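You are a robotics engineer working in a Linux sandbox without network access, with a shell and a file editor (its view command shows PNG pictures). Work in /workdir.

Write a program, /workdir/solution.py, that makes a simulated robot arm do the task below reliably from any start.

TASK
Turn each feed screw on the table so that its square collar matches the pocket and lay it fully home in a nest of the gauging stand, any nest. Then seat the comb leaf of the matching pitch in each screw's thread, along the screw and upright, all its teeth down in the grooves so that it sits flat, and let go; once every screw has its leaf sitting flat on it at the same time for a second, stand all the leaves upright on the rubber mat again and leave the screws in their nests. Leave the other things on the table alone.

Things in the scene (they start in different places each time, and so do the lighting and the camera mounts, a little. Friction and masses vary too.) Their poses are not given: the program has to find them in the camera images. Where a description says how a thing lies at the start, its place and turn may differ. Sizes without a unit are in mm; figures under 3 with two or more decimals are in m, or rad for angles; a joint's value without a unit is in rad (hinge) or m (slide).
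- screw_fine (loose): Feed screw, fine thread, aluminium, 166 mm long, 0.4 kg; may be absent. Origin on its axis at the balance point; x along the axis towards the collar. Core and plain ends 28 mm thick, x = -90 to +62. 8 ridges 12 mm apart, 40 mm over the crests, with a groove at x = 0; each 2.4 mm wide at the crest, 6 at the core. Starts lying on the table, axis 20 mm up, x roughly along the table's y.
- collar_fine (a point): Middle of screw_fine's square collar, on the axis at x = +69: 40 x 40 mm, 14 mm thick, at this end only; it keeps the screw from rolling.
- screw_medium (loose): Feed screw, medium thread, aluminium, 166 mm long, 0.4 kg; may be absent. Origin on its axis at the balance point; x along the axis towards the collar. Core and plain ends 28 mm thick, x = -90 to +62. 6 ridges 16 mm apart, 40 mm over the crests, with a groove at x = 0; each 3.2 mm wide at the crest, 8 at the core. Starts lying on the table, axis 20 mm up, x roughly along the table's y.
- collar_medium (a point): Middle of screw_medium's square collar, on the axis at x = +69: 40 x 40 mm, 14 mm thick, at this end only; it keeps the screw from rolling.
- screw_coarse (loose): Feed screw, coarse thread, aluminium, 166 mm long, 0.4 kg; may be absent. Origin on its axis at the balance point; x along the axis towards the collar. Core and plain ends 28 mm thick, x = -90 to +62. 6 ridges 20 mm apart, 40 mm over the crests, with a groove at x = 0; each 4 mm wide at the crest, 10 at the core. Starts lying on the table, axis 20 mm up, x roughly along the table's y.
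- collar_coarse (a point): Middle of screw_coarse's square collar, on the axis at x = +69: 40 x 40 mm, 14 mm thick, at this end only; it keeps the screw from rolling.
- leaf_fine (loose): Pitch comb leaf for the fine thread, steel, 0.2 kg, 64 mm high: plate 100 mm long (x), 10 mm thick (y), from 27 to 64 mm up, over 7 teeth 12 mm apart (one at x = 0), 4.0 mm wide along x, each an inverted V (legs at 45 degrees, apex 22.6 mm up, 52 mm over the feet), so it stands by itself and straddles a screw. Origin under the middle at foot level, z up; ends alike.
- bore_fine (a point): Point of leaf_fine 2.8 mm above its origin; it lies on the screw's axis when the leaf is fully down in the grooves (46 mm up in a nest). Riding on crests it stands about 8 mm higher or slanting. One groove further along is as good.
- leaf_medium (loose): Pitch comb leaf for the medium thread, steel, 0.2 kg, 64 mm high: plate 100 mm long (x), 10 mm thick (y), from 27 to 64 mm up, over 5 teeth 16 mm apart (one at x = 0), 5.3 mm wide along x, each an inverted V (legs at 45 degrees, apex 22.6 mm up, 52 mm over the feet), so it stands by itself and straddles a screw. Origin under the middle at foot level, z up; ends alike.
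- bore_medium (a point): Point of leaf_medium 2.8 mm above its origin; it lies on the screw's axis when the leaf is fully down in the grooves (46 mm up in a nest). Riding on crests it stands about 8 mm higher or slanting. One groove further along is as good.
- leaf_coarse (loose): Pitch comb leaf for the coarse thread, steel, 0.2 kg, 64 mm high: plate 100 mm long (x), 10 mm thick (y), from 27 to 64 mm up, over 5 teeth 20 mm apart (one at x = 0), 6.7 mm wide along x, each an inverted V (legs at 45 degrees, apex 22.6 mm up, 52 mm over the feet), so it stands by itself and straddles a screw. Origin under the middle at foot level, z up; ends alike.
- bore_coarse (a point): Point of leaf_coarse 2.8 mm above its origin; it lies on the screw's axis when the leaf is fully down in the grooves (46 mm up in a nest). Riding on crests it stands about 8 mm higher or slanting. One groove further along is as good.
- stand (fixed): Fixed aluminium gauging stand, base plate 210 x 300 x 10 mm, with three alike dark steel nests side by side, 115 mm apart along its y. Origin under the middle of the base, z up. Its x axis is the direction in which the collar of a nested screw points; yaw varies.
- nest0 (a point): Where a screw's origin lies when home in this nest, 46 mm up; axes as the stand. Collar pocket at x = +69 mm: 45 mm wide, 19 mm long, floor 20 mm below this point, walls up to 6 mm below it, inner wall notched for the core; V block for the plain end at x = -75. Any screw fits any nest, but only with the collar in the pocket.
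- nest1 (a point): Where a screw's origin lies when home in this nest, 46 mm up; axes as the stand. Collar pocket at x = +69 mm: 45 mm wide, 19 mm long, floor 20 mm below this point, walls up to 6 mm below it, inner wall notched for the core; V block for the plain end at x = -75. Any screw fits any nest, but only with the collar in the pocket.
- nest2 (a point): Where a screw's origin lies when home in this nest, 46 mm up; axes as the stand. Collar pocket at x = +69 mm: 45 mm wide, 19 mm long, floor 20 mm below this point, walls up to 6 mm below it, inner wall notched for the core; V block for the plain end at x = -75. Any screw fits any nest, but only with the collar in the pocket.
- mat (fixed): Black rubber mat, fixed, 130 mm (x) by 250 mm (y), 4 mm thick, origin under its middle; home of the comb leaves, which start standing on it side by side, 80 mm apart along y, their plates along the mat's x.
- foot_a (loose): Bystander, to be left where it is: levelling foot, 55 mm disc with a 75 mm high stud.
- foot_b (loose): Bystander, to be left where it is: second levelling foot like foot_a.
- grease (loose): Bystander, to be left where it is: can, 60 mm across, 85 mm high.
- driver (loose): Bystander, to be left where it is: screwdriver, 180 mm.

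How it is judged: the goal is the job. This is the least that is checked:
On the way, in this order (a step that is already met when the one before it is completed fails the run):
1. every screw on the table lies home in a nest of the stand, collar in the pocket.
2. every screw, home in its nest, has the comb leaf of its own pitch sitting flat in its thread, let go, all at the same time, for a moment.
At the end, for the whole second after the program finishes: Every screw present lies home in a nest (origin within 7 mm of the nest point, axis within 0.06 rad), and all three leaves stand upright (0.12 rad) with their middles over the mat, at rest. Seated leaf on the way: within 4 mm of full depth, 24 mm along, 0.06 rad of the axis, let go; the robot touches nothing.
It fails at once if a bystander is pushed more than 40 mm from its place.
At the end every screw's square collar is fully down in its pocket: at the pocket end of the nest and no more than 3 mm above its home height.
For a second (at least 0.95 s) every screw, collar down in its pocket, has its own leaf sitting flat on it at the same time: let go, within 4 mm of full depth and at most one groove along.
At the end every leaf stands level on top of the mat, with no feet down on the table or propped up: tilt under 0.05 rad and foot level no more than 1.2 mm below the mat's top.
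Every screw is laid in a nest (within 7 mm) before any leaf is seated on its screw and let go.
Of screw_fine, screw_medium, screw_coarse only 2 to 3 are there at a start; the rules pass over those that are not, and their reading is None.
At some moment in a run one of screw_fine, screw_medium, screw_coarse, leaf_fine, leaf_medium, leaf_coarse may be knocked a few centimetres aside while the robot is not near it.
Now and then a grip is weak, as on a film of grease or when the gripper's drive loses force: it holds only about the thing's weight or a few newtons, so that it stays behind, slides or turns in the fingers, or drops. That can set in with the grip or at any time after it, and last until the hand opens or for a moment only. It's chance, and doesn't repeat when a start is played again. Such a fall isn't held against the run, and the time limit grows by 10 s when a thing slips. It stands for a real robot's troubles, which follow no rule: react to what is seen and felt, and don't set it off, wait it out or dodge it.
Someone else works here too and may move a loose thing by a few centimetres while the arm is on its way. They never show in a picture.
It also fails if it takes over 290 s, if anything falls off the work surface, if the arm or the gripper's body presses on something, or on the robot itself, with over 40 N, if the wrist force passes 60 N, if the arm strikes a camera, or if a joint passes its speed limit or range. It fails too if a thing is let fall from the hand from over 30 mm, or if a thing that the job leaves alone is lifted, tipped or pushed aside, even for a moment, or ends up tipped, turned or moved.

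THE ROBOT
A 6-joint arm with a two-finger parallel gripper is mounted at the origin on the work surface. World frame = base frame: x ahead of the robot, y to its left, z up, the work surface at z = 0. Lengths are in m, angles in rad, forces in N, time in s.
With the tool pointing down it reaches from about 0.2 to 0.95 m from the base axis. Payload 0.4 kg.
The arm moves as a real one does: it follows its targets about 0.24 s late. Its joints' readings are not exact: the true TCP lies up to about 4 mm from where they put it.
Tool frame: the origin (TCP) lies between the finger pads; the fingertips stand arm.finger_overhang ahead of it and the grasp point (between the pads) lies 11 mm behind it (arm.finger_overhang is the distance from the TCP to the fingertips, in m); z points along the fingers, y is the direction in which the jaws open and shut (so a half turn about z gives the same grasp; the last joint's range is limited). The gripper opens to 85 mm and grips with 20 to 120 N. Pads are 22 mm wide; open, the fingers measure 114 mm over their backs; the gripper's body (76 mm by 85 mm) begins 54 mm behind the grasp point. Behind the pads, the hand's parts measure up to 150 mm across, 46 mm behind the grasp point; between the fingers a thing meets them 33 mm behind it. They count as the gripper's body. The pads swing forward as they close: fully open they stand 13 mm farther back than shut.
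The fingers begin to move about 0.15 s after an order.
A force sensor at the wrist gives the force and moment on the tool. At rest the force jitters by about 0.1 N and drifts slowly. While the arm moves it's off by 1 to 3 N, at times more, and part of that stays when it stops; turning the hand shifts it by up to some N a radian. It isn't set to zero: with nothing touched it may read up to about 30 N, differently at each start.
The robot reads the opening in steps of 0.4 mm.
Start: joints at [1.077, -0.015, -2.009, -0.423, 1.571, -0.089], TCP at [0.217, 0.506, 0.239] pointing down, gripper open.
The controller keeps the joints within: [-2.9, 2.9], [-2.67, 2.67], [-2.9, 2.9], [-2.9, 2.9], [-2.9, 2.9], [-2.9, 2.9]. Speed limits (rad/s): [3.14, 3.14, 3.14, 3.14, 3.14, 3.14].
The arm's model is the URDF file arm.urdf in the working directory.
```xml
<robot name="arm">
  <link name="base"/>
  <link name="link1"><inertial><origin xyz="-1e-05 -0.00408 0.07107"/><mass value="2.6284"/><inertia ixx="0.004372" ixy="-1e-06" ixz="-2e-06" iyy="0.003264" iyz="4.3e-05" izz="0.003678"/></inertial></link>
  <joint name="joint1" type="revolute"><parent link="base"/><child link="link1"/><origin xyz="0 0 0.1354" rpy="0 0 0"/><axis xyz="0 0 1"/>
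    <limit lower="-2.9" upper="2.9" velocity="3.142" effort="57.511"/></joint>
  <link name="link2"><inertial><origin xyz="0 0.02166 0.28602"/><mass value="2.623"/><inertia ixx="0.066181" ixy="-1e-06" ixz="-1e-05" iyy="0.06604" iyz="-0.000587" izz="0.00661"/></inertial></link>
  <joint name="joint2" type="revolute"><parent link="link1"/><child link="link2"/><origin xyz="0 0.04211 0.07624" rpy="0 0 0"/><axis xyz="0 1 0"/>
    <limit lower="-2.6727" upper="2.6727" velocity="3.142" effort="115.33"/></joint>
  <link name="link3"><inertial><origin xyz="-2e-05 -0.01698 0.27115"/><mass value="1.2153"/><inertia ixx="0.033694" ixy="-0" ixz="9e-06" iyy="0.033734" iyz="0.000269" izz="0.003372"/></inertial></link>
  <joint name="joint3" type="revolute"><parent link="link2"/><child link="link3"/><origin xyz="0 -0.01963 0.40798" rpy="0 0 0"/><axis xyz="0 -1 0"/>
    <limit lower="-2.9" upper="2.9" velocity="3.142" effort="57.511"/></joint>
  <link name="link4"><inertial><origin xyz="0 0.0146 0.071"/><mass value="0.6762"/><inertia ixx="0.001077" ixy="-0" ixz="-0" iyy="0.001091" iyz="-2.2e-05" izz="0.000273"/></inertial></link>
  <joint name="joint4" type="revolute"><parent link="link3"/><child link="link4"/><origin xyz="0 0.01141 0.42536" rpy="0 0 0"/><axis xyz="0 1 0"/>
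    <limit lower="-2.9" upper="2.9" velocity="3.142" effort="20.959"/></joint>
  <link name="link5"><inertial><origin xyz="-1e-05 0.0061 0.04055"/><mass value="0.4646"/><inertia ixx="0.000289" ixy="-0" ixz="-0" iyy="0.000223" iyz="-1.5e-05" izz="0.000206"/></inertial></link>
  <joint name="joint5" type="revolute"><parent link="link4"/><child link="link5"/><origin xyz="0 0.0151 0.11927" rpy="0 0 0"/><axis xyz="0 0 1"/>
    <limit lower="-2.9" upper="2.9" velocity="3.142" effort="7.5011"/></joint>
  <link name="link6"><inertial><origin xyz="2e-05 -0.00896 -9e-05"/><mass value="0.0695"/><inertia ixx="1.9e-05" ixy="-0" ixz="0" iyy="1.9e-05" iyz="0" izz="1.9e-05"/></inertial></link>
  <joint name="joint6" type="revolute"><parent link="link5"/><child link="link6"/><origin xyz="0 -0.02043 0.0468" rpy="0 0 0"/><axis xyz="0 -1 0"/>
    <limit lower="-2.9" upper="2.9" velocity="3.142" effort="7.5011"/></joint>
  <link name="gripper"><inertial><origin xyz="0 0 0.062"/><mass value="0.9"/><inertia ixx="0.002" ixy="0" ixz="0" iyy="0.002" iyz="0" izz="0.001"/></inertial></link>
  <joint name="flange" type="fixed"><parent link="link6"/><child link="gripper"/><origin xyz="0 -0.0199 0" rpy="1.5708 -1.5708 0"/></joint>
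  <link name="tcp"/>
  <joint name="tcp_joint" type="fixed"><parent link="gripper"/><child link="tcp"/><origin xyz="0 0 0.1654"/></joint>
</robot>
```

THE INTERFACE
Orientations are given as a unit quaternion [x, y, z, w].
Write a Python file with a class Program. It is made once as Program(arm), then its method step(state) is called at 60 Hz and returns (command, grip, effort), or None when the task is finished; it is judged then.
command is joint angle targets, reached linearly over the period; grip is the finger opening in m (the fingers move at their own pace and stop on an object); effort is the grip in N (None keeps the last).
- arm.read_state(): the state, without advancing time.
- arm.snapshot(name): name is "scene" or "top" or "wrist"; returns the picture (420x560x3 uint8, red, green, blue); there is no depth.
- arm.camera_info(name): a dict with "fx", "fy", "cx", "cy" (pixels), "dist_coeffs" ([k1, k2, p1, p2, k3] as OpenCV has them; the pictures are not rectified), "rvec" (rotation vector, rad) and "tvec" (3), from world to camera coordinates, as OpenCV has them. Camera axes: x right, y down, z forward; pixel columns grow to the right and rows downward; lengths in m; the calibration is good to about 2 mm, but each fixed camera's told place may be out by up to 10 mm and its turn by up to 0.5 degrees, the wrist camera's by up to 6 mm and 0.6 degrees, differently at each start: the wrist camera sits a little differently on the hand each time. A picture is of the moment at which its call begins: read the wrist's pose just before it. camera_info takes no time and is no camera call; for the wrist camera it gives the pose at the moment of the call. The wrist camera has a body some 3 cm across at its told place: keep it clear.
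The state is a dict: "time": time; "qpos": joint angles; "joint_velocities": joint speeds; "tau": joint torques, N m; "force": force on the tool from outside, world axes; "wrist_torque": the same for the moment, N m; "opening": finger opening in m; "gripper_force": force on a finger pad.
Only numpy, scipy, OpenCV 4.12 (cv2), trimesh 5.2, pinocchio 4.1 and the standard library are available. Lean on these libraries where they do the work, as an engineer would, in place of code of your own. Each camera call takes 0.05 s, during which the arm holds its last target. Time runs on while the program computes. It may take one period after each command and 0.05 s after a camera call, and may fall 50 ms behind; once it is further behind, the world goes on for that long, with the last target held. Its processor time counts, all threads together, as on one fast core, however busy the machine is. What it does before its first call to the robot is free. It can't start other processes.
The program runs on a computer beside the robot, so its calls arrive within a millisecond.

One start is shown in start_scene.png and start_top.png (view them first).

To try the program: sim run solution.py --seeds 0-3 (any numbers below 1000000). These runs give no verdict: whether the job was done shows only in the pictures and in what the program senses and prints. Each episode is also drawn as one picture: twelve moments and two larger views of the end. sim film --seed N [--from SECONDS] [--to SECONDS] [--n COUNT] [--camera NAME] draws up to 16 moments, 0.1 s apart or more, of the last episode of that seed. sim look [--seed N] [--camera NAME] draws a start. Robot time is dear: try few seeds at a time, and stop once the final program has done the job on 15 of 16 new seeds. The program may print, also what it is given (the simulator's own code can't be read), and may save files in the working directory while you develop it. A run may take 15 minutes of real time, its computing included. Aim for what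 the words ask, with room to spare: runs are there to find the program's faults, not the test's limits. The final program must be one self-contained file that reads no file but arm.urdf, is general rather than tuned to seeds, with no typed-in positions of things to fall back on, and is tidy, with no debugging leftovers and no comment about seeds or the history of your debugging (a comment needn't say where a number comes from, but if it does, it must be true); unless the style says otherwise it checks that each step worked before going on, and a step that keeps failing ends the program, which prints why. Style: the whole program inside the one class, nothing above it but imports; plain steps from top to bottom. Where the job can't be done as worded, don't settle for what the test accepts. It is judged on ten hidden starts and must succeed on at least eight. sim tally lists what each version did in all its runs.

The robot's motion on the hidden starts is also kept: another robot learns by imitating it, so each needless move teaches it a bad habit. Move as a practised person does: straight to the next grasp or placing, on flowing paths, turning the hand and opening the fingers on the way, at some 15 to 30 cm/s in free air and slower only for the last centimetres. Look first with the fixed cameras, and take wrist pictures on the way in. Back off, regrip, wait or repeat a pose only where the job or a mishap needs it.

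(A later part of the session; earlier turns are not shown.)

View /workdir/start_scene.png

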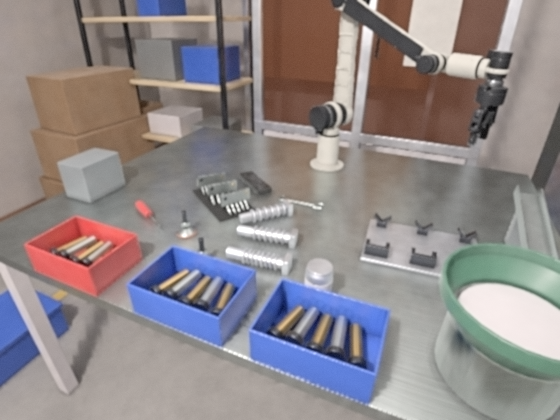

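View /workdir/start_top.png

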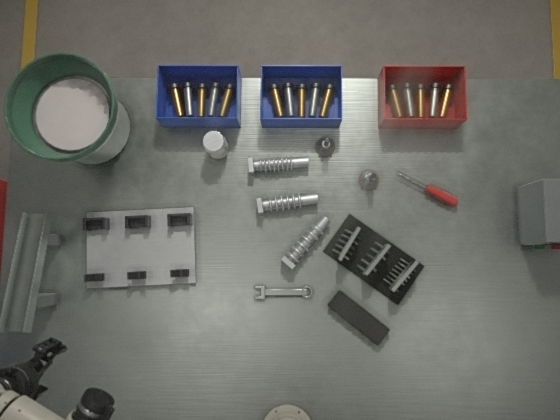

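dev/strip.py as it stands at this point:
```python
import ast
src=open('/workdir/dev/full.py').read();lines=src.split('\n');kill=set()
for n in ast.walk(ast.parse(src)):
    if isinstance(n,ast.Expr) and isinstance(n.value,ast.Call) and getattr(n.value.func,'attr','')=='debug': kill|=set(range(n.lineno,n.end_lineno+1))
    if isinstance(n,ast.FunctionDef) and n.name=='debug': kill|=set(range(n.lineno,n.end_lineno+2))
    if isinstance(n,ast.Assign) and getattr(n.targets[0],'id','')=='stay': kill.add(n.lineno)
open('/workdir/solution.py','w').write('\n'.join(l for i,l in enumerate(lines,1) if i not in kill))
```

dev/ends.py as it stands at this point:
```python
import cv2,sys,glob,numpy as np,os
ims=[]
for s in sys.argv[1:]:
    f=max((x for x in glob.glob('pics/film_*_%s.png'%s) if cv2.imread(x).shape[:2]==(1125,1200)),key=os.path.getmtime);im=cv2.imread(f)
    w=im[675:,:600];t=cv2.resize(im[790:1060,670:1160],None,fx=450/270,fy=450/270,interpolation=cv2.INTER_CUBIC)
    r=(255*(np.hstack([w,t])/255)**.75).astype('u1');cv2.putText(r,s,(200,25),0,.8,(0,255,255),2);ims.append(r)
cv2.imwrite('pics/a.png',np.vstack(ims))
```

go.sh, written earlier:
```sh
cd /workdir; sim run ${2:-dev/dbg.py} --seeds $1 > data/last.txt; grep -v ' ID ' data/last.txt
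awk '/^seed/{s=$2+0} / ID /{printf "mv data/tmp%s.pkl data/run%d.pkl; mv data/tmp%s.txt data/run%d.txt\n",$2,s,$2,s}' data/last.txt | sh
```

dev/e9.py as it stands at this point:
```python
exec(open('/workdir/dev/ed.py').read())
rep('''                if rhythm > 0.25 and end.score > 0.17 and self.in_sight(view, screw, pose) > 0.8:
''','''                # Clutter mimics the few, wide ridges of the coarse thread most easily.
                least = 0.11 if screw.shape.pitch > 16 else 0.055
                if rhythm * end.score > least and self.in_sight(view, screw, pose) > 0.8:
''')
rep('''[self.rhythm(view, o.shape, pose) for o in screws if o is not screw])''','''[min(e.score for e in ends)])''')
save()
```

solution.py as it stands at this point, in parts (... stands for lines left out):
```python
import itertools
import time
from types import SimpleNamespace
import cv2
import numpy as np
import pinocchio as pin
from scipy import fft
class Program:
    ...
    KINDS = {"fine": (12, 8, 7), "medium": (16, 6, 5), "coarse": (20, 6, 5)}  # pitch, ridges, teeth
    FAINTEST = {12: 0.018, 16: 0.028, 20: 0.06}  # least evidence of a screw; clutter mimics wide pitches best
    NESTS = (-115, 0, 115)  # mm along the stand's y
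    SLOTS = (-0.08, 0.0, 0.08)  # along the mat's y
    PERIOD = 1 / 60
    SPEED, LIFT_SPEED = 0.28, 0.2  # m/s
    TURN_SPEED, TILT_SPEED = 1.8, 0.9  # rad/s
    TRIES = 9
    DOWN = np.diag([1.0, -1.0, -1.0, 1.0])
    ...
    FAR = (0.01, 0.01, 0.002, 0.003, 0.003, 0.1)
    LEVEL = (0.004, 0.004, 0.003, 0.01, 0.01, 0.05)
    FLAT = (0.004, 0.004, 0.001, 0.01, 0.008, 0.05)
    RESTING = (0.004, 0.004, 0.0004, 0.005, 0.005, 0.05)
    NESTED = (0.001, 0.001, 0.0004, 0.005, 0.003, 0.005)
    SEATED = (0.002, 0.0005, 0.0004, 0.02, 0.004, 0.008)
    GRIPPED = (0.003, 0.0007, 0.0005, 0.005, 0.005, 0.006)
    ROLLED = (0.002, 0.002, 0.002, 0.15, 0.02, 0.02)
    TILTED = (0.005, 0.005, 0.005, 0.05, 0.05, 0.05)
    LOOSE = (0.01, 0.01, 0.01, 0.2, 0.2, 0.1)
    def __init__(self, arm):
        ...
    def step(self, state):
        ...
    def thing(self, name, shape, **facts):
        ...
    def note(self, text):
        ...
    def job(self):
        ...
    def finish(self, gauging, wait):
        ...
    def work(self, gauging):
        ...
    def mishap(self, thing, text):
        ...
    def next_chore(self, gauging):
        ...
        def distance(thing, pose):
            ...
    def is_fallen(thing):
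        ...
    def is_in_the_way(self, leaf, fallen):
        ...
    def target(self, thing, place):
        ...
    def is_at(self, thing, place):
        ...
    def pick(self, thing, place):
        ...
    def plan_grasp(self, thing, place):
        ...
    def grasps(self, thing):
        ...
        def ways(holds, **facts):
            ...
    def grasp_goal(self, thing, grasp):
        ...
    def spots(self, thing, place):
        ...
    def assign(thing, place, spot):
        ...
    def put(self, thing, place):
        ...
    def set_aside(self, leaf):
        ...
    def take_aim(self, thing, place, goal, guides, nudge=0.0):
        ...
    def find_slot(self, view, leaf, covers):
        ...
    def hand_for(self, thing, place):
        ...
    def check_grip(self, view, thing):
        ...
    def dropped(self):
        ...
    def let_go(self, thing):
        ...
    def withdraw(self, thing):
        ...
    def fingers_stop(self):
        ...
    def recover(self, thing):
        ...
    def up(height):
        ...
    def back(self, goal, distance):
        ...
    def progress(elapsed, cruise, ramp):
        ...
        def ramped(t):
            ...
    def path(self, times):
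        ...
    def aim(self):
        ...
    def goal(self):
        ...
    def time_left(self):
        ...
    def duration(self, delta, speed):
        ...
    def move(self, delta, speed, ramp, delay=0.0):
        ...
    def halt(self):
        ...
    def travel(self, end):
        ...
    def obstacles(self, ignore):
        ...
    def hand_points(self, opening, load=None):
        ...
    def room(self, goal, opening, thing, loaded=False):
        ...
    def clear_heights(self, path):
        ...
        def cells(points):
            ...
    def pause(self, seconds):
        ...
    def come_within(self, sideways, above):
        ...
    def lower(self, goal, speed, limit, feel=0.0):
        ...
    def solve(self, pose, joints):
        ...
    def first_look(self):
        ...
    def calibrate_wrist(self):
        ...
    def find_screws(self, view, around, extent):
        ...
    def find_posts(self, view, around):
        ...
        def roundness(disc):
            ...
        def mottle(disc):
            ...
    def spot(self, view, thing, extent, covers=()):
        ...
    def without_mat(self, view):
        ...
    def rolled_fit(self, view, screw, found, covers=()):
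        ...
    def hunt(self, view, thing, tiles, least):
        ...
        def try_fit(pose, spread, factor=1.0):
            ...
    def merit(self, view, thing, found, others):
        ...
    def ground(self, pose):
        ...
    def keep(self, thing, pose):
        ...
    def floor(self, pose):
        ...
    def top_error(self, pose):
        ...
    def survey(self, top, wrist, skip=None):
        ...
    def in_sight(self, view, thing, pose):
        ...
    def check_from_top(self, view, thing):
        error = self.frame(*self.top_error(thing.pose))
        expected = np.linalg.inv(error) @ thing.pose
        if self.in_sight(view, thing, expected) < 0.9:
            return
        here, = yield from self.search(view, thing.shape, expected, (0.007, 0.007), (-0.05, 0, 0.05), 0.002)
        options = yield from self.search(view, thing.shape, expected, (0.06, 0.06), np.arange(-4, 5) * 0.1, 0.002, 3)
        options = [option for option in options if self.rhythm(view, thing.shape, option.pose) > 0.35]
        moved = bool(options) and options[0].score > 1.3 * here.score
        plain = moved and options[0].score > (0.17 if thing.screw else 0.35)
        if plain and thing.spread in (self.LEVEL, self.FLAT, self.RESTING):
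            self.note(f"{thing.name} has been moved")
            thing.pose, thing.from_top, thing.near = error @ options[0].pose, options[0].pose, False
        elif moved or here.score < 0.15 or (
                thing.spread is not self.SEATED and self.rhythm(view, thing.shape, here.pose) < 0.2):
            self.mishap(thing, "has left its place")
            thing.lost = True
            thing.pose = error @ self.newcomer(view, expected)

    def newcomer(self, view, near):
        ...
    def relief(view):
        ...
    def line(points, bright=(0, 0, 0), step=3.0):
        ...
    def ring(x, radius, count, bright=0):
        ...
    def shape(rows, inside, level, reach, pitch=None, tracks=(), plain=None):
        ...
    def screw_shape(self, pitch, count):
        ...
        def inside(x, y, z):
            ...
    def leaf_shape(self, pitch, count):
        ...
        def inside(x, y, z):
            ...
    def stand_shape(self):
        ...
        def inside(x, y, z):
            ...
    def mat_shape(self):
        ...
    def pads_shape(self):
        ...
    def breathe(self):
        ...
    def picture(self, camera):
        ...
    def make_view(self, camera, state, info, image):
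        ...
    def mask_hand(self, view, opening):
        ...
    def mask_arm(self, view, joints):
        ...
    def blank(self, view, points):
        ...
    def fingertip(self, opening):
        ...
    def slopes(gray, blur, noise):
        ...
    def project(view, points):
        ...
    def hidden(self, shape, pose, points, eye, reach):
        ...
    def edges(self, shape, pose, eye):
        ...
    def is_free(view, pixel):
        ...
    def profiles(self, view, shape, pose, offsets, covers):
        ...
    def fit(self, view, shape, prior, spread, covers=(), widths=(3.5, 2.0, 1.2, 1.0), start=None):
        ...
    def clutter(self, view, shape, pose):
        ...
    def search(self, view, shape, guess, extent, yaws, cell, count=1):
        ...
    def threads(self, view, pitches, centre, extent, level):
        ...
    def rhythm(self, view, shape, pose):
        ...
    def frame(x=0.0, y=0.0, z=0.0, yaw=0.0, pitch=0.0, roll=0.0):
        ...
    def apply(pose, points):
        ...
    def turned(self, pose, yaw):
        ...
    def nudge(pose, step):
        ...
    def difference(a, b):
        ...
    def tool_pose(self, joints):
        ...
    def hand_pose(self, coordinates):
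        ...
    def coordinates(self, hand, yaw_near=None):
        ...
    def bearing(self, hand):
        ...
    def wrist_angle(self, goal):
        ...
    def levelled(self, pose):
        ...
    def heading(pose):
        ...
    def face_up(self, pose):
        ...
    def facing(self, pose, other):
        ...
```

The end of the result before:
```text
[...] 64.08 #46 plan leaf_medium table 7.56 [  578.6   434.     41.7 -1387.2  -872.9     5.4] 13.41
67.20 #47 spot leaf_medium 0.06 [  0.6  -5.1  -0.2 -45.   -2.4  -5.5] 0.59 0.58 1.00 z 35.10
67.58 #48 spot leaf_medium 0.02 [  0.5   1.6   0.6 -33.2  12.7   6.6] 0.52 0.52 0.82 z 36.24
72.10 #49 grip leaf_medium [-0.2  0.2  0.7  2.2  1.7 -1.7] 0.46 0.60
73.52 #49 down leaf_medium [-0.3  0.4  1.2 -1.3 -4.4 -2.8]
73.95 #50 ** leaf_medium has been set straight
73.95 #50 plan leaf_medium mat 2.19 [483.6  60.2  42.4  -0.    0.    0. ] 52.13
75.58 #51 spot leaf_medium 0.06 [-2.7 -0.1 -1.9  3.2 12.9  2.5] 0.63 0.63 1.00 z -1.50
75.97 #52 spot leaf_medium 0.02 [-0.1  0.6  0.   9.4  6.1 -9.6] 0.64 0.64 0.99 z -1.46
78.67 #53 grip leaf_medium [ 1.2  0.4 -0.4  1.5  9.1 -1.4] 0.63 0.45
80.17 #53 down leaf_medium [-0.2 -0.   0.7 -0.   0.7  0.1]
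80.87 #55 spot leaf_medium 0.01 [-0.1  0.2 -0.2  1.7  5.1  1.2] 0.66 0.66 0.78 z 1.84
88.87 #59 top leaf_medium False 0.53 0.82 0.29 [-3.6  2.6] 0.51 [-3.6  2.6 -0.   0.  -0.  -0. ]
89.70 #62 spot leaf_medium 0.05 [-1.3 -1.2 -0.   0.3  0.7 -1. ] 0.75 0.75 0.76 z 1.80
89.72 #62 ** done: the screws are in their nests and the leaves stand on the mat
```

```bash
cd /workdir && cat > dev/e17.py <<'E'
exec(open('/workdir/dev/ed.py').read())
rep('''        plain = moved and options[0].score > (0.17 if thing.screw else 0.35)
        if plain and''','''        found_again = moved and options[0].score > (0.17 if thing.screw else 0.35)
        # Ridges show where the plate of a missing leaf should hide them.
        faint = here.score < (0.15 if thing.screw else max(self.clutter(view, thing.shape, here.pose) - 0.03, 0.15))
        smooth = thing.spread is not self.SEATED and self.rhythm(view, thing.shape, here.pose) < 0.2
        if found_again and''')
rep('''        elif moved or here.score < 0.15 or (
                thing.spread is not self.SEATED and self.rhythm(view, thing.shape, here.pose) < 0.2):''','''        elif moved or faint or smooth:''')
save()
E
python3 dev/e17.py; python3 dev/strip.py; awk 'length>120{print FILENAME":"NR": "length}' solution.py; grep -h ' top leaf' data/run*.txt | awk '$6>=0.15 && $6<$8+0.06{print $4,$5,$6,$7,$8}' | sort | uniq -c; sim run solution.py --seeds 304-307; python3 dev/ends.py 304 305 306 307
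```

View /workdir/pics/a.png

```text
      1 leaf_coarse 0.58 0.91 [ 1.2
      1 leaf_coarse 0.68 0.90 [ 1.1
      1 leaf_fine 0.51 0.77 [1.6 1.2]
      1 leaf_fine 0.52 0.76 [1.6 1.2]
      1 leaf_fine 0.52 0.80 [1.6 1.2]
      2 leaf_fine 0.54 0.87 [1.6 1.2]
      1 leaf_fine False 0.26 0.51 0.28
      1 leaf_medium True 0.19 0.55 0.15
      1 leaf_medium True 0.21 0.46 0.60
seed 304: ran (81.27 s, 0.2 s of it while the program computed)
  peaks (forces smoothed over 0.04 s; joint_speed as a share of its limit): {'wrist_N': 14.72, 'joint_speed': 0.59}
  printed:
    1.0 s: found screw_fine, screw_medium, screw_coarse
    54.5 s: every screw has its leaf sitting flat on it
    80.0 s: done: the screws are in their nests and the leaves stand on the mat
seed 305: ran (85.13 s, 0.21 s of it while the program computed)
  peaks (forces smoothed over 0.04 s; joint_speed as a share of its limit): {'wrist_N': 9.97, 'joint_speed': 0.41}; upsets: ['screw_fine was moved 32 mm at 2.6 s', 'screw_medium knocked at 18.7 s']
  printed:
    0.9 s: found screw_fine, screw_medium, screw_coarse
    17.0 s: leaf_coarse has been moved
    23.5 s: screw_medium has shifted in the fingers
    57.0 s: every screw has its leaf sitting flat on it
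    83.8 s: done: the screws are in their nests and the leaves stand on the mat
seed 306: ran (87.05 s, 0.15 s of it while the program computed)
  peaks (forces smoothed over 0.04 s; joint_speed as a share of its limit): {'wrist_N': 14.4, 'joint_speed': 0.57}; upsets: ['screw_fine was moved 31 mm at 2.9 s']
  printed:
    0.8 s: found screw_fine, screw_medium, screw_coarse
    7.4 s: screw_coarse has shifted in the fingers
    10.1 s: screw_fine has been moved
    58.4 s: every screw has its leaf sitting flat on it
    85.8 s: done: the screws are in their nests and the leaves stand on the mat
seed 307: ran (80.7 s, 0.1 s of it while the program computed)
  peaks (forces smoothed over 0.04 s; joint_speed as a share of its limit): {'wrist_N': 10.79, 'joint_speed': 0.69}
  printed:
    0.7 s: found screw_fine, screw_medium, screw_coarse
    54.4 s: every screw has its leaf sitting flat on it
    79.4 s: done: the screws are in their nests and the leaves stand on the mat
seed 304 drawn, picture: /workdir/pics/film_162_304.png
seed 305 drawn, picture: /workdir/pics/film_162_305.png
seed 306 drawn, picture: /workdir/pics/film_162_306.png
seed 307 drawn, picture: /workdir/pics/film_162_307.png
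4 run
```

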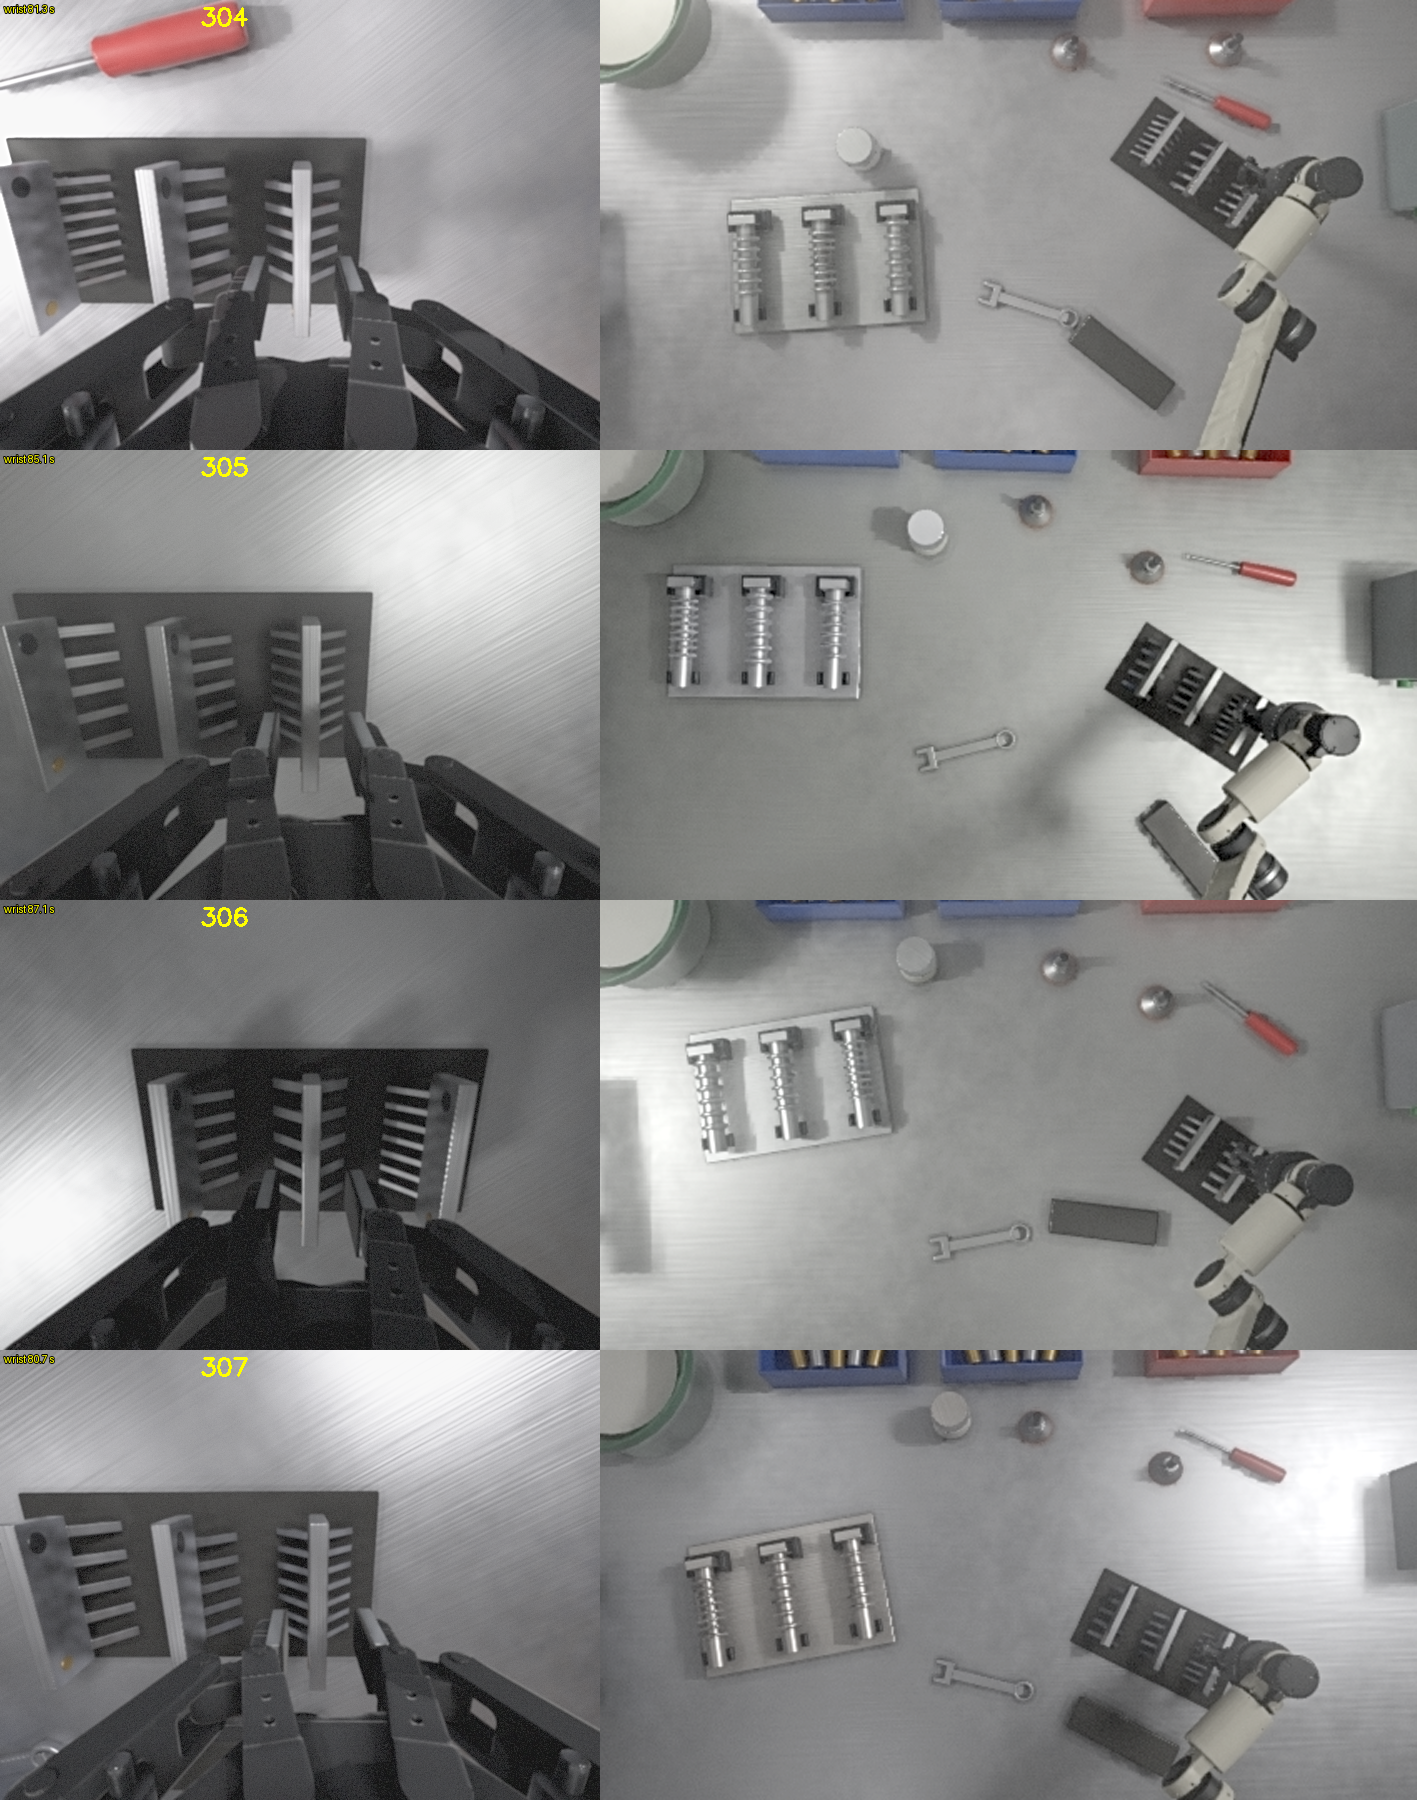

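```bash
cd /workdir && sim film --seed 305 --from 9 --to 17 --n 4 --camera top; sim run solution.py --seeds 308-311; python3 dev/ends.py 308 309 310 311
```

View /workdir/pics/part_7_305.png

View /workdir/pics/a.png

```text
picture: /workdir/pics/part_7_305.png
seed 308: stopped at 64.26 s: the force at the wrist passed 60 N (64.26 s, 0.2 s of it while the program computed)
  peaks (forces smoothed over 0.04 s; joint_speed as a share of its limit): {'wrist_N': 60.46, 'joint_speed': 0.34}; upsets: ['screw_fine was moved 21 mm at 2.5 s']
  printed:
    0.8 s: found screw_medium, screw_fine, screw_coarse
    14.8 s: screw_coarse slipped out of the fingers
    27.6 s: screw_medium has shifted in the fingers
    31.0 s: screw_fine has left its place
    31.5 s: screw_medium did not end up in its place
    46.9 s: screw_coarse did not end up in its place
    53.1 s: screw_coarse does not go down: lifting it to aim again
    56.3 s: screw_coarse does not go down: lifting it to aim again
    60.2 s: screw_coarse did not end up in its place
seed 309: ran (84.08 s, 0.15 s of it while the program computed)
  peaks (forces smoothed over 0.04 s; joint_speed as a share of its limit): {'wrist_N': 8.4, 'joint_speed': 0.64}; upsets: ['screw_medium knocked at 39.8 s']
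  printed:
    0.8 s: found screw_fine, screw_medium, screw_coarse
    56.5 s: every screw has its leaf sitting flat on it
    82.8 s: done: the screws are in their nests and the leaves stand on the mat
seed 310: ran (82.85 s, 0.05 s of it while the program computed)
  peaks (forces smoothed over 0.04 s; joint_speed as a share of its limit): {'wrist_N': 9.0, 'joint_speed': 0.68}
  printed:
    0.8 s: found screw_fine, screw_medium, screw_coarse
    56.1 s: every screw has its leaf sitting flat on it
    81.5 s: done: the screws are in their nests and the leaves stand on the mat
seed 311: ran (53.4 s, 0.05 s of it while the program computed)
  peaks (forces smoothed over 0.04 s; joint_speed as a share of its limit): {'wrist_N': 11.78, 'joint_speed': 0.51}; upsets: ['screw_coarse knocked at 39.7 s']
  printed:
    0.7 s: found screw_medium, screw_coarse
    36.5 s: every screw has its leaf sitting flat on it
    52.1 s: done: the screws are in their nests and the leaves stand on the mat
seed 308 drawn, picture: /workdir/pics/film_166_308.png
seed 309 drawn, picture: /workdir/pics/film_166_309.png
seed 310 drawn, picture: /workdir/pics/film_166_310.png
seed 311 drawn, picture: /workdir/pics/film_166_311.png
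4 run
```

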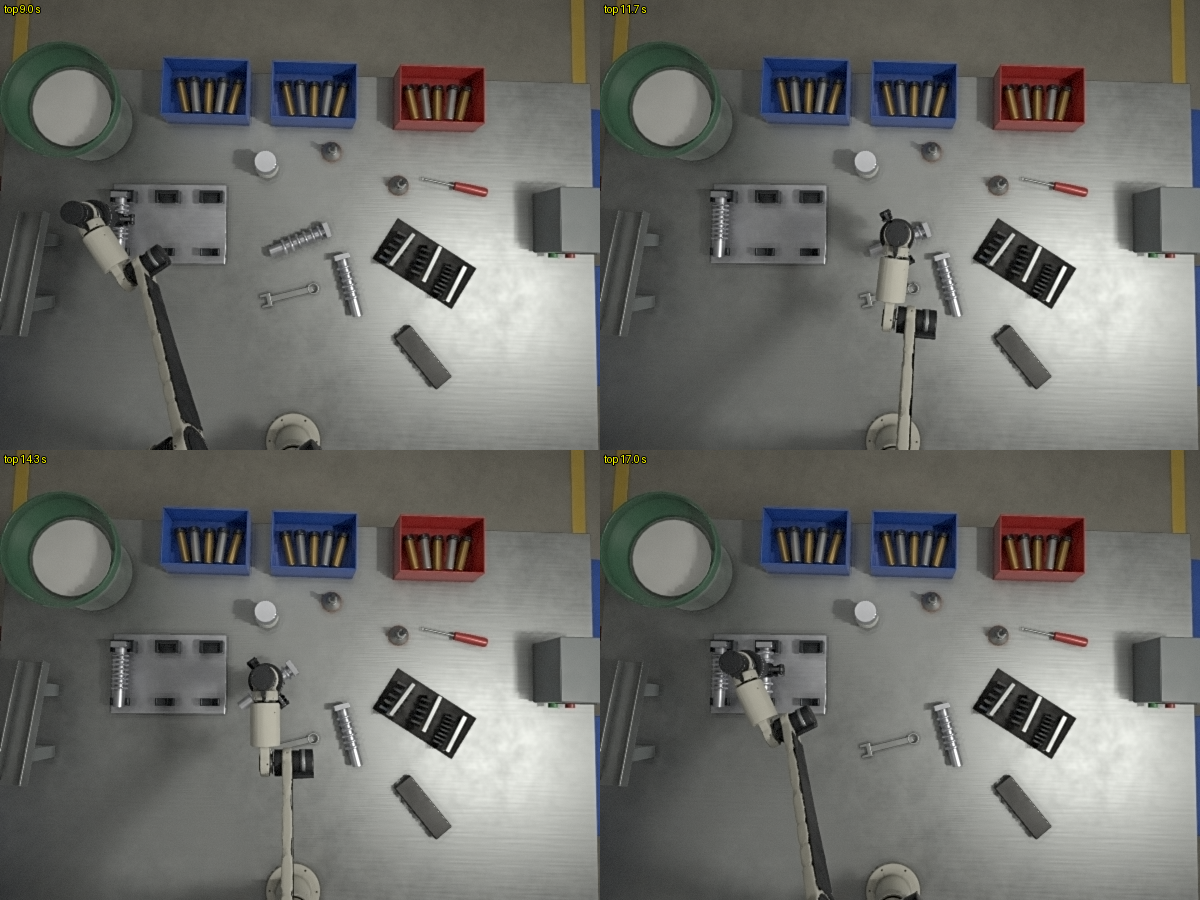

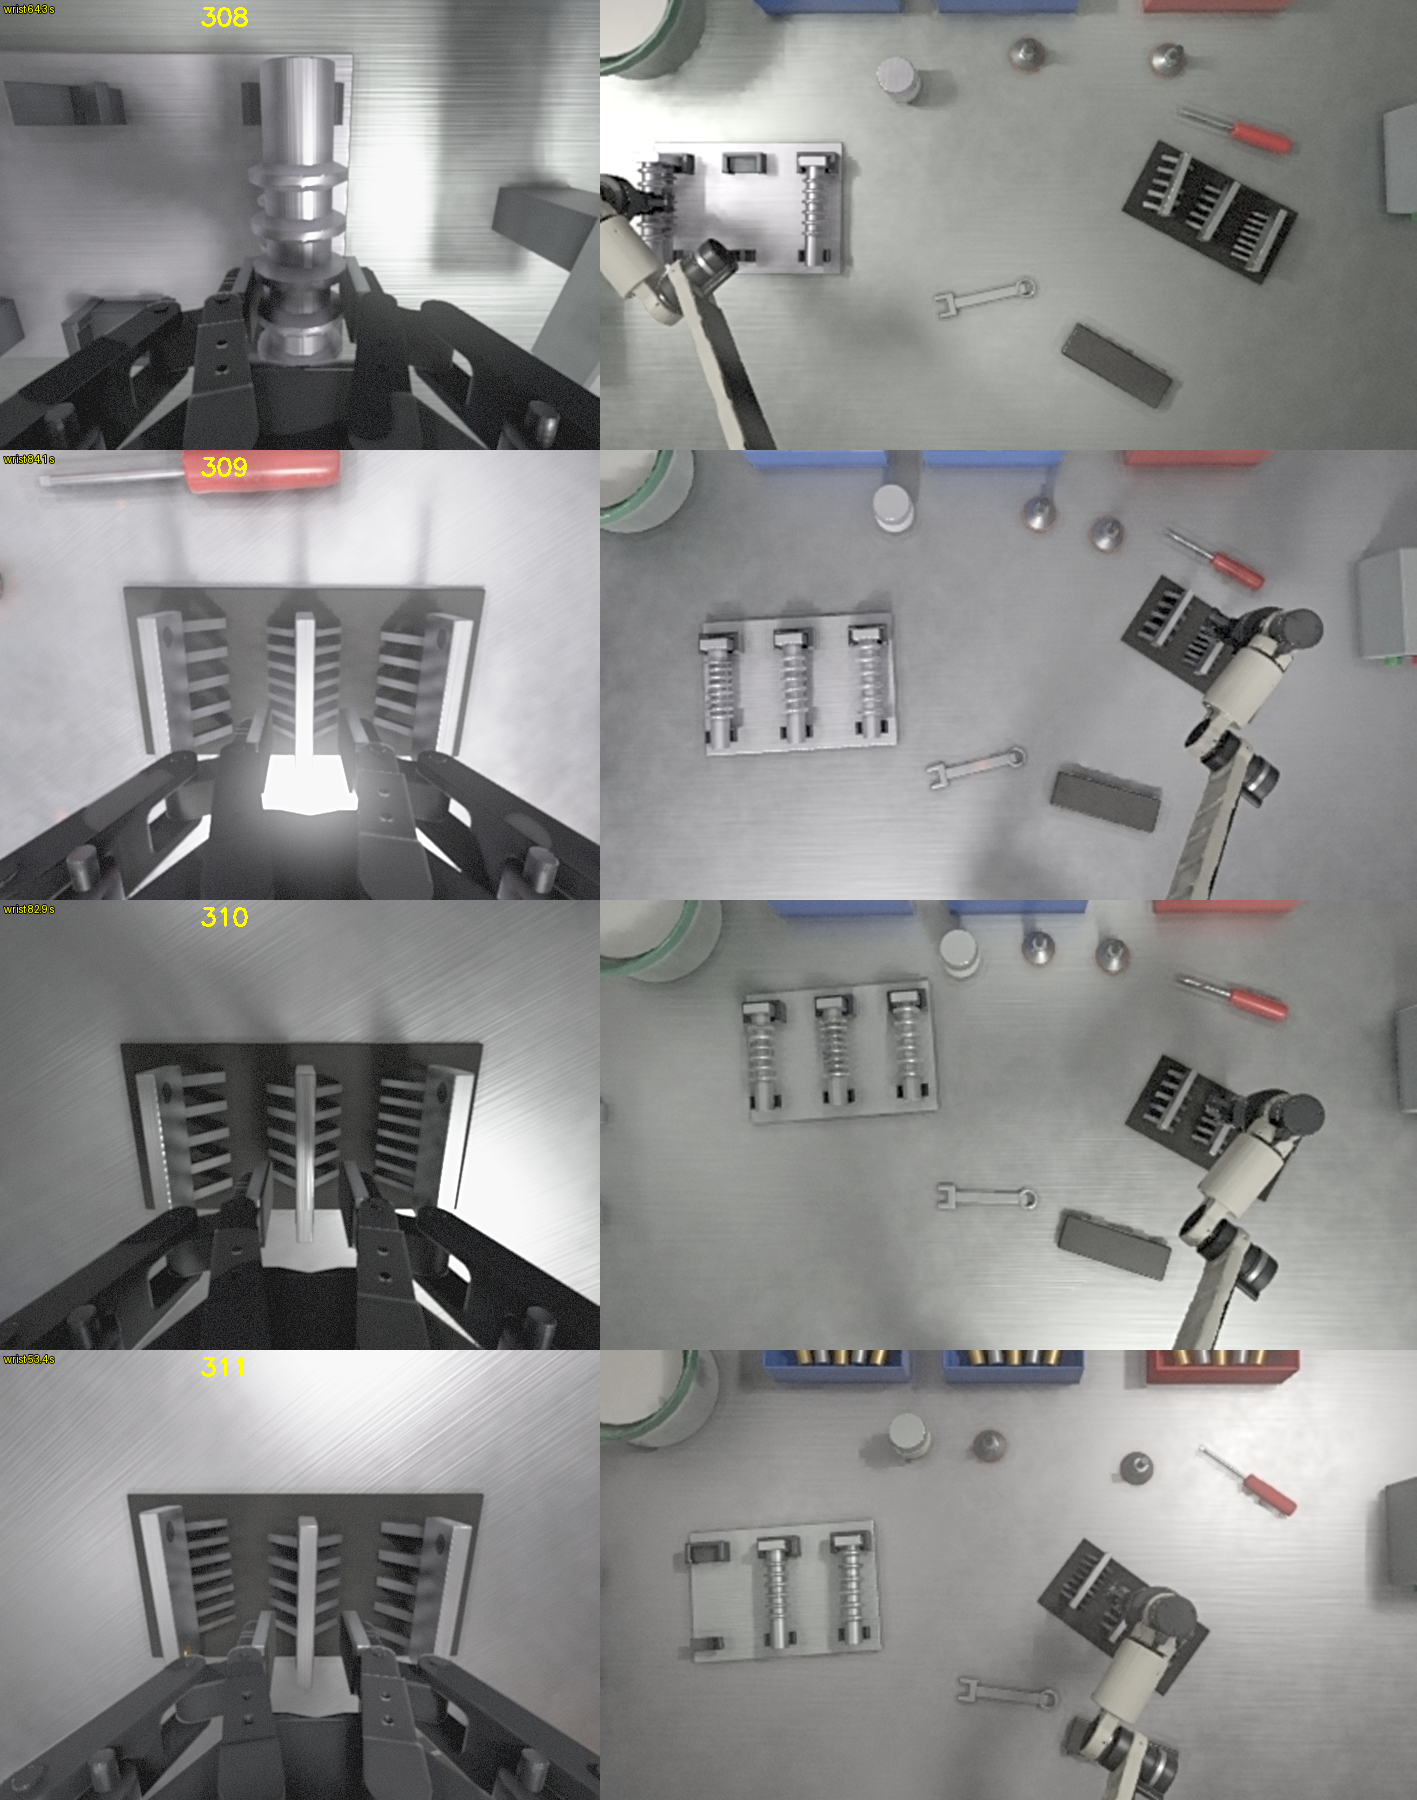

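```bash
cd /workdir && sim film --seed 308 --from 8 --to 46 --n 16 --camera wrist; sim film --seed 308 --from 20.5 --to 31 --n 2 --camera top
```

View /workdir/pics/part_8_308.png

View /workdir/pics/part_9_308.png

```text
picture: /workdir/pics/part_8_308.png
picture: /workdir/pics/part_9_308.png
```

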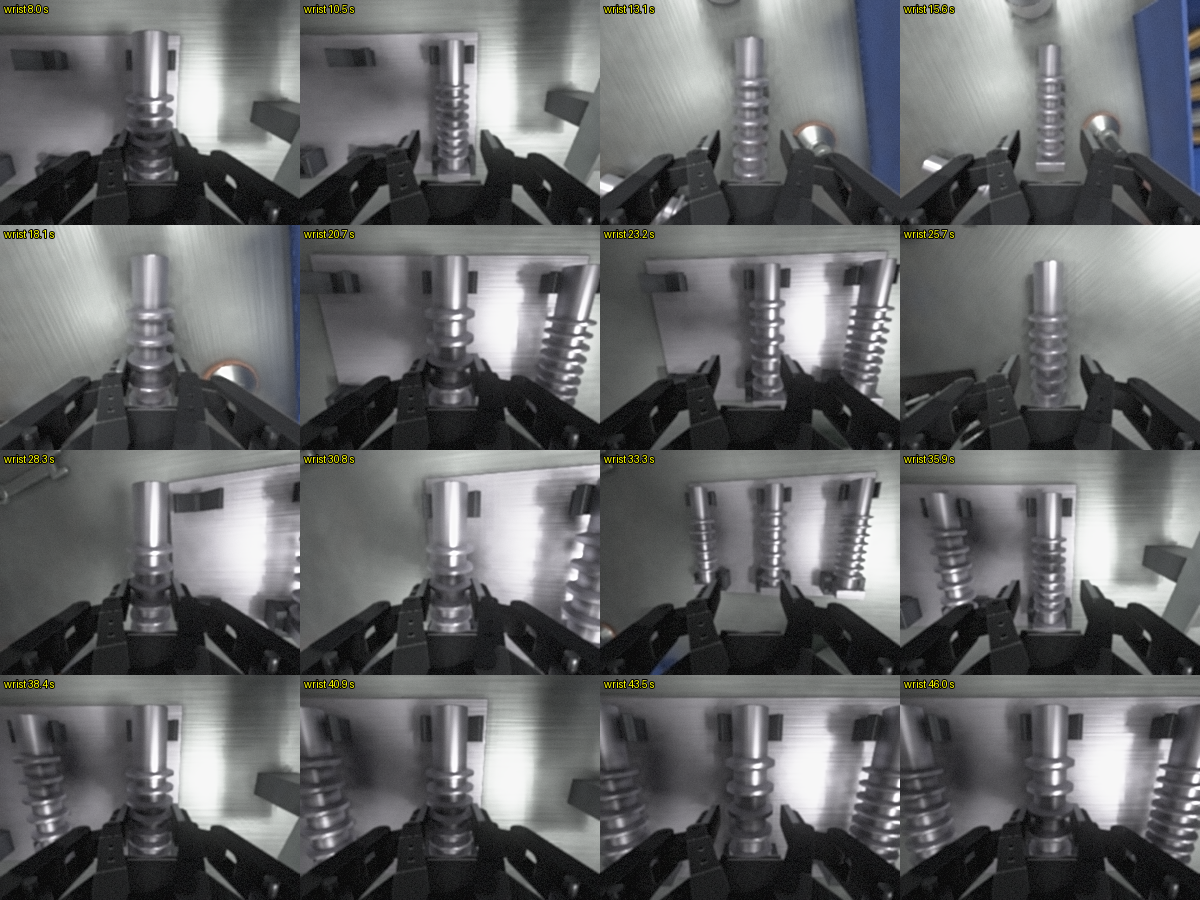

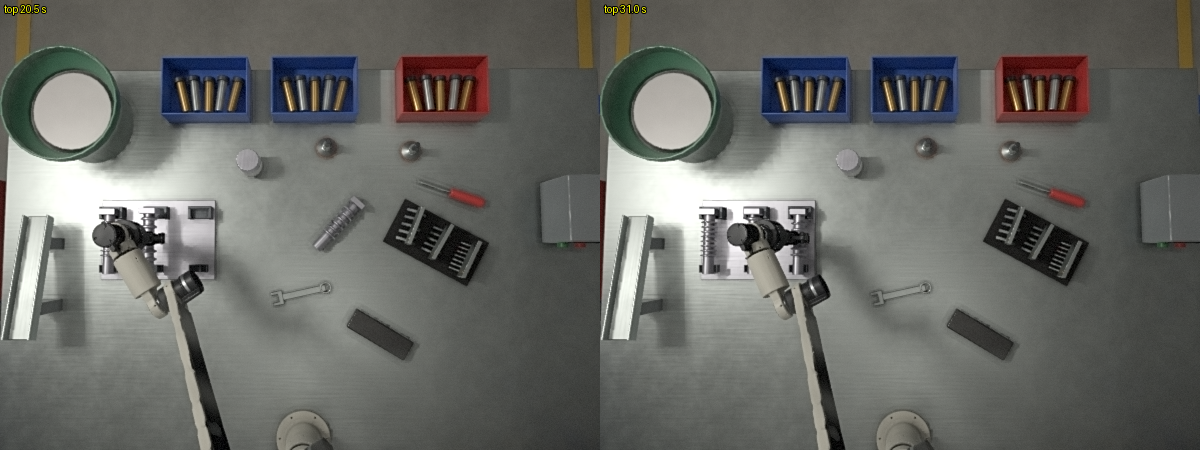

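```bash
cd /workdir && cat > dev/short.py <<'E'
import importlib.util
spec=importlib.util.spec_from_file_location('dbg','/workdir/dev/dbg.py');d=importlib.util.module_from_spec(spec);spec.loader.exec_module(d)
class Program(d.Program):
    def work(s,gauging):
        for _ in super().work(gauging):
            if s.state['time']>38: raise RuntimeError('enough')
            yield
E
sh dev/go.sh 308 dev/short.py; grep -v ' hunt \|top leaf' data/run308.txt | cut -c1-170
```

```text
seed 308: ran (39.37 s, 0.22 s of it while the program computed)
  peaks (forces smoothed over 0.04 s; joint_speed as a share of its limit): {'wrist_N': 15.47, 'joint_speed': 0.34}; upsets: ['screw_fine was moved 21 mm at 2.6 s']
  printed:
    0.9 s: found screw_medium, screw_fine, screw_coarse
    14.9 s: screw_coarse slipped out of the fingers
    30.1 s: screw_fine has left its place
    Stopped: enough
seed 308 drawn, picture: /workdir/pics/film_167_308.png
1 run
0.58 #0 screw? screw_fine [580.7  50.1] 0.09 1.00
0.62 #0 screw? screw_medium [547.5 -96.5] 0.17 1.00
0.65 #0 screw? screw_medium [ 624.9 -337. ] 0.01 0.82
0.68 #0 screw? screw_medium [ 799.7 -252.6] 0.01 0.90
0.70 #0 screw? screw_coarse [679.1 -12.4] 0.23 1.00
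0.73 #0 screw? screw_coarse [ 787.1 -306.7] 0.01 0.74
0.82 #0 screw? screw_coarse [695.9  66.1] 0.01 1.00
0.92 #1 pads [ 6.3 -2.4 -0.5  1.1 -2.1 -1.8] 0.99
0.92 #1 ** found screw_medium, screw_fine, screw_coarse
0.92 #1 plan screw_fine nest 5.32 [580.7  50.1  17.  713.4  -0.    0. ] 47.99
3.40 #2 spot screw_fine 0.06 [ -0.3  28.6  -0.8   0.   -1.2 -96.1] 0.65 0.16 0.63 z 19.23
3.98 #3 spot screw_fine 0.02 [ 0.6 -0.1 -0.2 -0.1 -4.6  6.3] 0.56 0.56 0.78 z 19.04
7.63 #4 grip screw_fine [ 0.2 -0.1 -0.   0.  -0.5 -0.3] 0.57 0.48
7.75 #4 spot stand 0.03 [  0.2   2.8  -0.4 -10.4   3.8   7.5] 0.79 0.78 0.36 z -2.11
8.07 #5 grip screw_fine [ 0.  -0.1  0.2  0.  -0.4 -0.9] 0.55 0.48
8.15 #5 spot stand 0.00 [ 0.5 -0.9  0.2  6.3 -0.8 -6. ] 0.88 0.88 0.18 z -1.92
9.73 #5 down screw_fine [ 0.5 -0.   2.2 -0.2 -2.1 -4.4]
9.95 #6 top screw_medium False 0.40 0.71 0 [0. 0.] 0.40 [ 0.  0.  0. -0. -0. -0.]
10.02 #6 top screw_coarse False 0.41 0.76 0 [0. 0.] 0.41 [ 0.  0.  0.  0.  0. -0.]
10.43 #7 spot screw_fine 0.01 [ 1.   0.3  1.  -0.  -0.1  0.1] 0.54 0.54 0.63 z 44.57
10.43 #7 plan screw_coarse nest 6.19 [ 679.9  -10.5   16.8 1334.1   -0.     0. ] 20.60
12.75 #8 spot screw_coarse 0.06 [ -0.9   9.5  -4.    0.3 -10.2 -55.1] 0.57 0.31 0.61 z 15.79
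13.23 #9 spot screw_coarse 0.02 [-0.9 -0.4  2.4  0.6  2.1  6.8] 0.61 0.61 0.87 z 18.16
14.92 #9 ** screw_coarse slipped out of the fingers
15.72 #10 hunted [  689.3   -10.5    18.9 -1855.6    -4.     -0.4] 0.70 1.00 0.70 (0.004, 0.004, 0.001, 0.01, 0.008, 0.05)
15.72 #10 plan screw_coarse nest 4.43 [ 689.3  -10.5   15.9 1286.    -0.     0. ] 14.28
16.20 #11 spot screw_coarse 0.06 [ 0.1 -0.1 -0.3  1.6 -3.3 -1.3] 0.69 0.69 1.00 z 18.61
16.62 #12 spot screw_coarse 0.02 [ 0.1  0.1 -0.5 -0.4  1.4  2.2] 0.61 0.61 0.90 z 18.14
20.08 #13 grip screw_coarse [ 0.7  0.   0.6  0.   1.4 -0.6] 0.62 0.47
20.15 #13 spot stand 0.00 [-1.1  1.   0.3  5.4 -7.1  5.1] 0.61 0.61 0.51 z -1.65
20.55 #14 grip screw_coarse [-0.  -0.1  0.3  0.  -0.  -0.8] 0.61 0.47
20.62 #14 spot stand 0.00 [ 1.5 -0.9 -0.3 -3.6  6.2 -5. ] 0.78 0.78 0.33 z -1.97
22.22 #14 down screw_coarse [ 0.7  0.3  1.   0.5 -2.2  0.2]
22.42 #15 top screw_medium False 0.41 0.73 0 [0. 0.] 0.41 [ 0.  0.  0. -0. -0. -0.]
22.93 #16 spot screw_coarse 0.01 [ 0.9  0.2  0.4 -0.  -0.1  1.1] 0.59 0.59 0.57 z 44.48
22.93 #16 plan screw_medium nest 4.84 [ 548.5  -94.6   18.6 2432.5    0.   250. ] 45.36
25.00 #17 spot screw_medium 0.06 [  2.6   4.   -1.2  -0.4  -2.6 -29.1] 0.66 0.64 0.59 z 18.44
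25.40 #18 spot screw_medium 0.02 [-0.1  0.5  0.4 -1.8 -1.1 -0.3] 0.69 0.69 0.89 z 18.86
28.35 #19 grip screw_medium [ 0.5  0.3  0.2  0.   0.2 -1.8] 0.42 0.49
28.70 #19 slid? [ 0.5  0.2  0.5  0.2 -2.5 -3.5] 0.42 0.32
28.72 #19 spot stand 0.00 [ 0.6  0.6  0.9  7.7 -0.8  1.9] 0.87 0.87 0.13 z -1.07
28.75 #20 grip screw_medium [-0.1 -0.3  0.3 -0.1  1.   2.8] 0.58 0.49
28.75 #20 spot stand 0.00 [-0.4 -0.2 -3.2 -3.1  1.1 -0.6] 0.72 0.72 0.12 z -4.32
29.90 #20 down screw_medium [ 0.2 -0.1  3.8 -1.3 -0.4  3.7]
30.10 #21 top screw_fine False 0.12 0.72 0 [ 2. -6.] 0.13 [20. -8.  0. -0.  0. -0.]
30.10 #21 ** screw_fine has left its place
30.60 #22 spot screw_medium 0.01 [ 1.7 -0.5  1.2 -0.1  1.   5.6] 0.36 0.36 0.61 z 42.70
32.50 #23 hunted [510.3 499.   42.7   3.1  -0.    1.2] 0.63 1.00 0.70 (0.001, 0.001, 0.0004, 0.005, 0.003, 0.005)
32.50 #23 plan leaf_fine screw 4.80 [ 455.9 -414.4   43.9 -474.8    0.     0. ] 33.67
35.92 #24 spot mat 0.03 [-7.5 -0.1  0.7 -1.4  4.   5.4] 1.12 1.12 0.97 z -1.37
36.03 #24 spot leaf_fine 0.06 [ 0.   2.2  0.1  1.1 -0.4  1.8] 0.86 0.86 0.89 z 2.60
36.40 #25 spot leaf_fine 0.02 [ 0.2  0.1 -0.2 -0.5  1.7  8.6] 0.83 0.83 0.99 z 2.38
```

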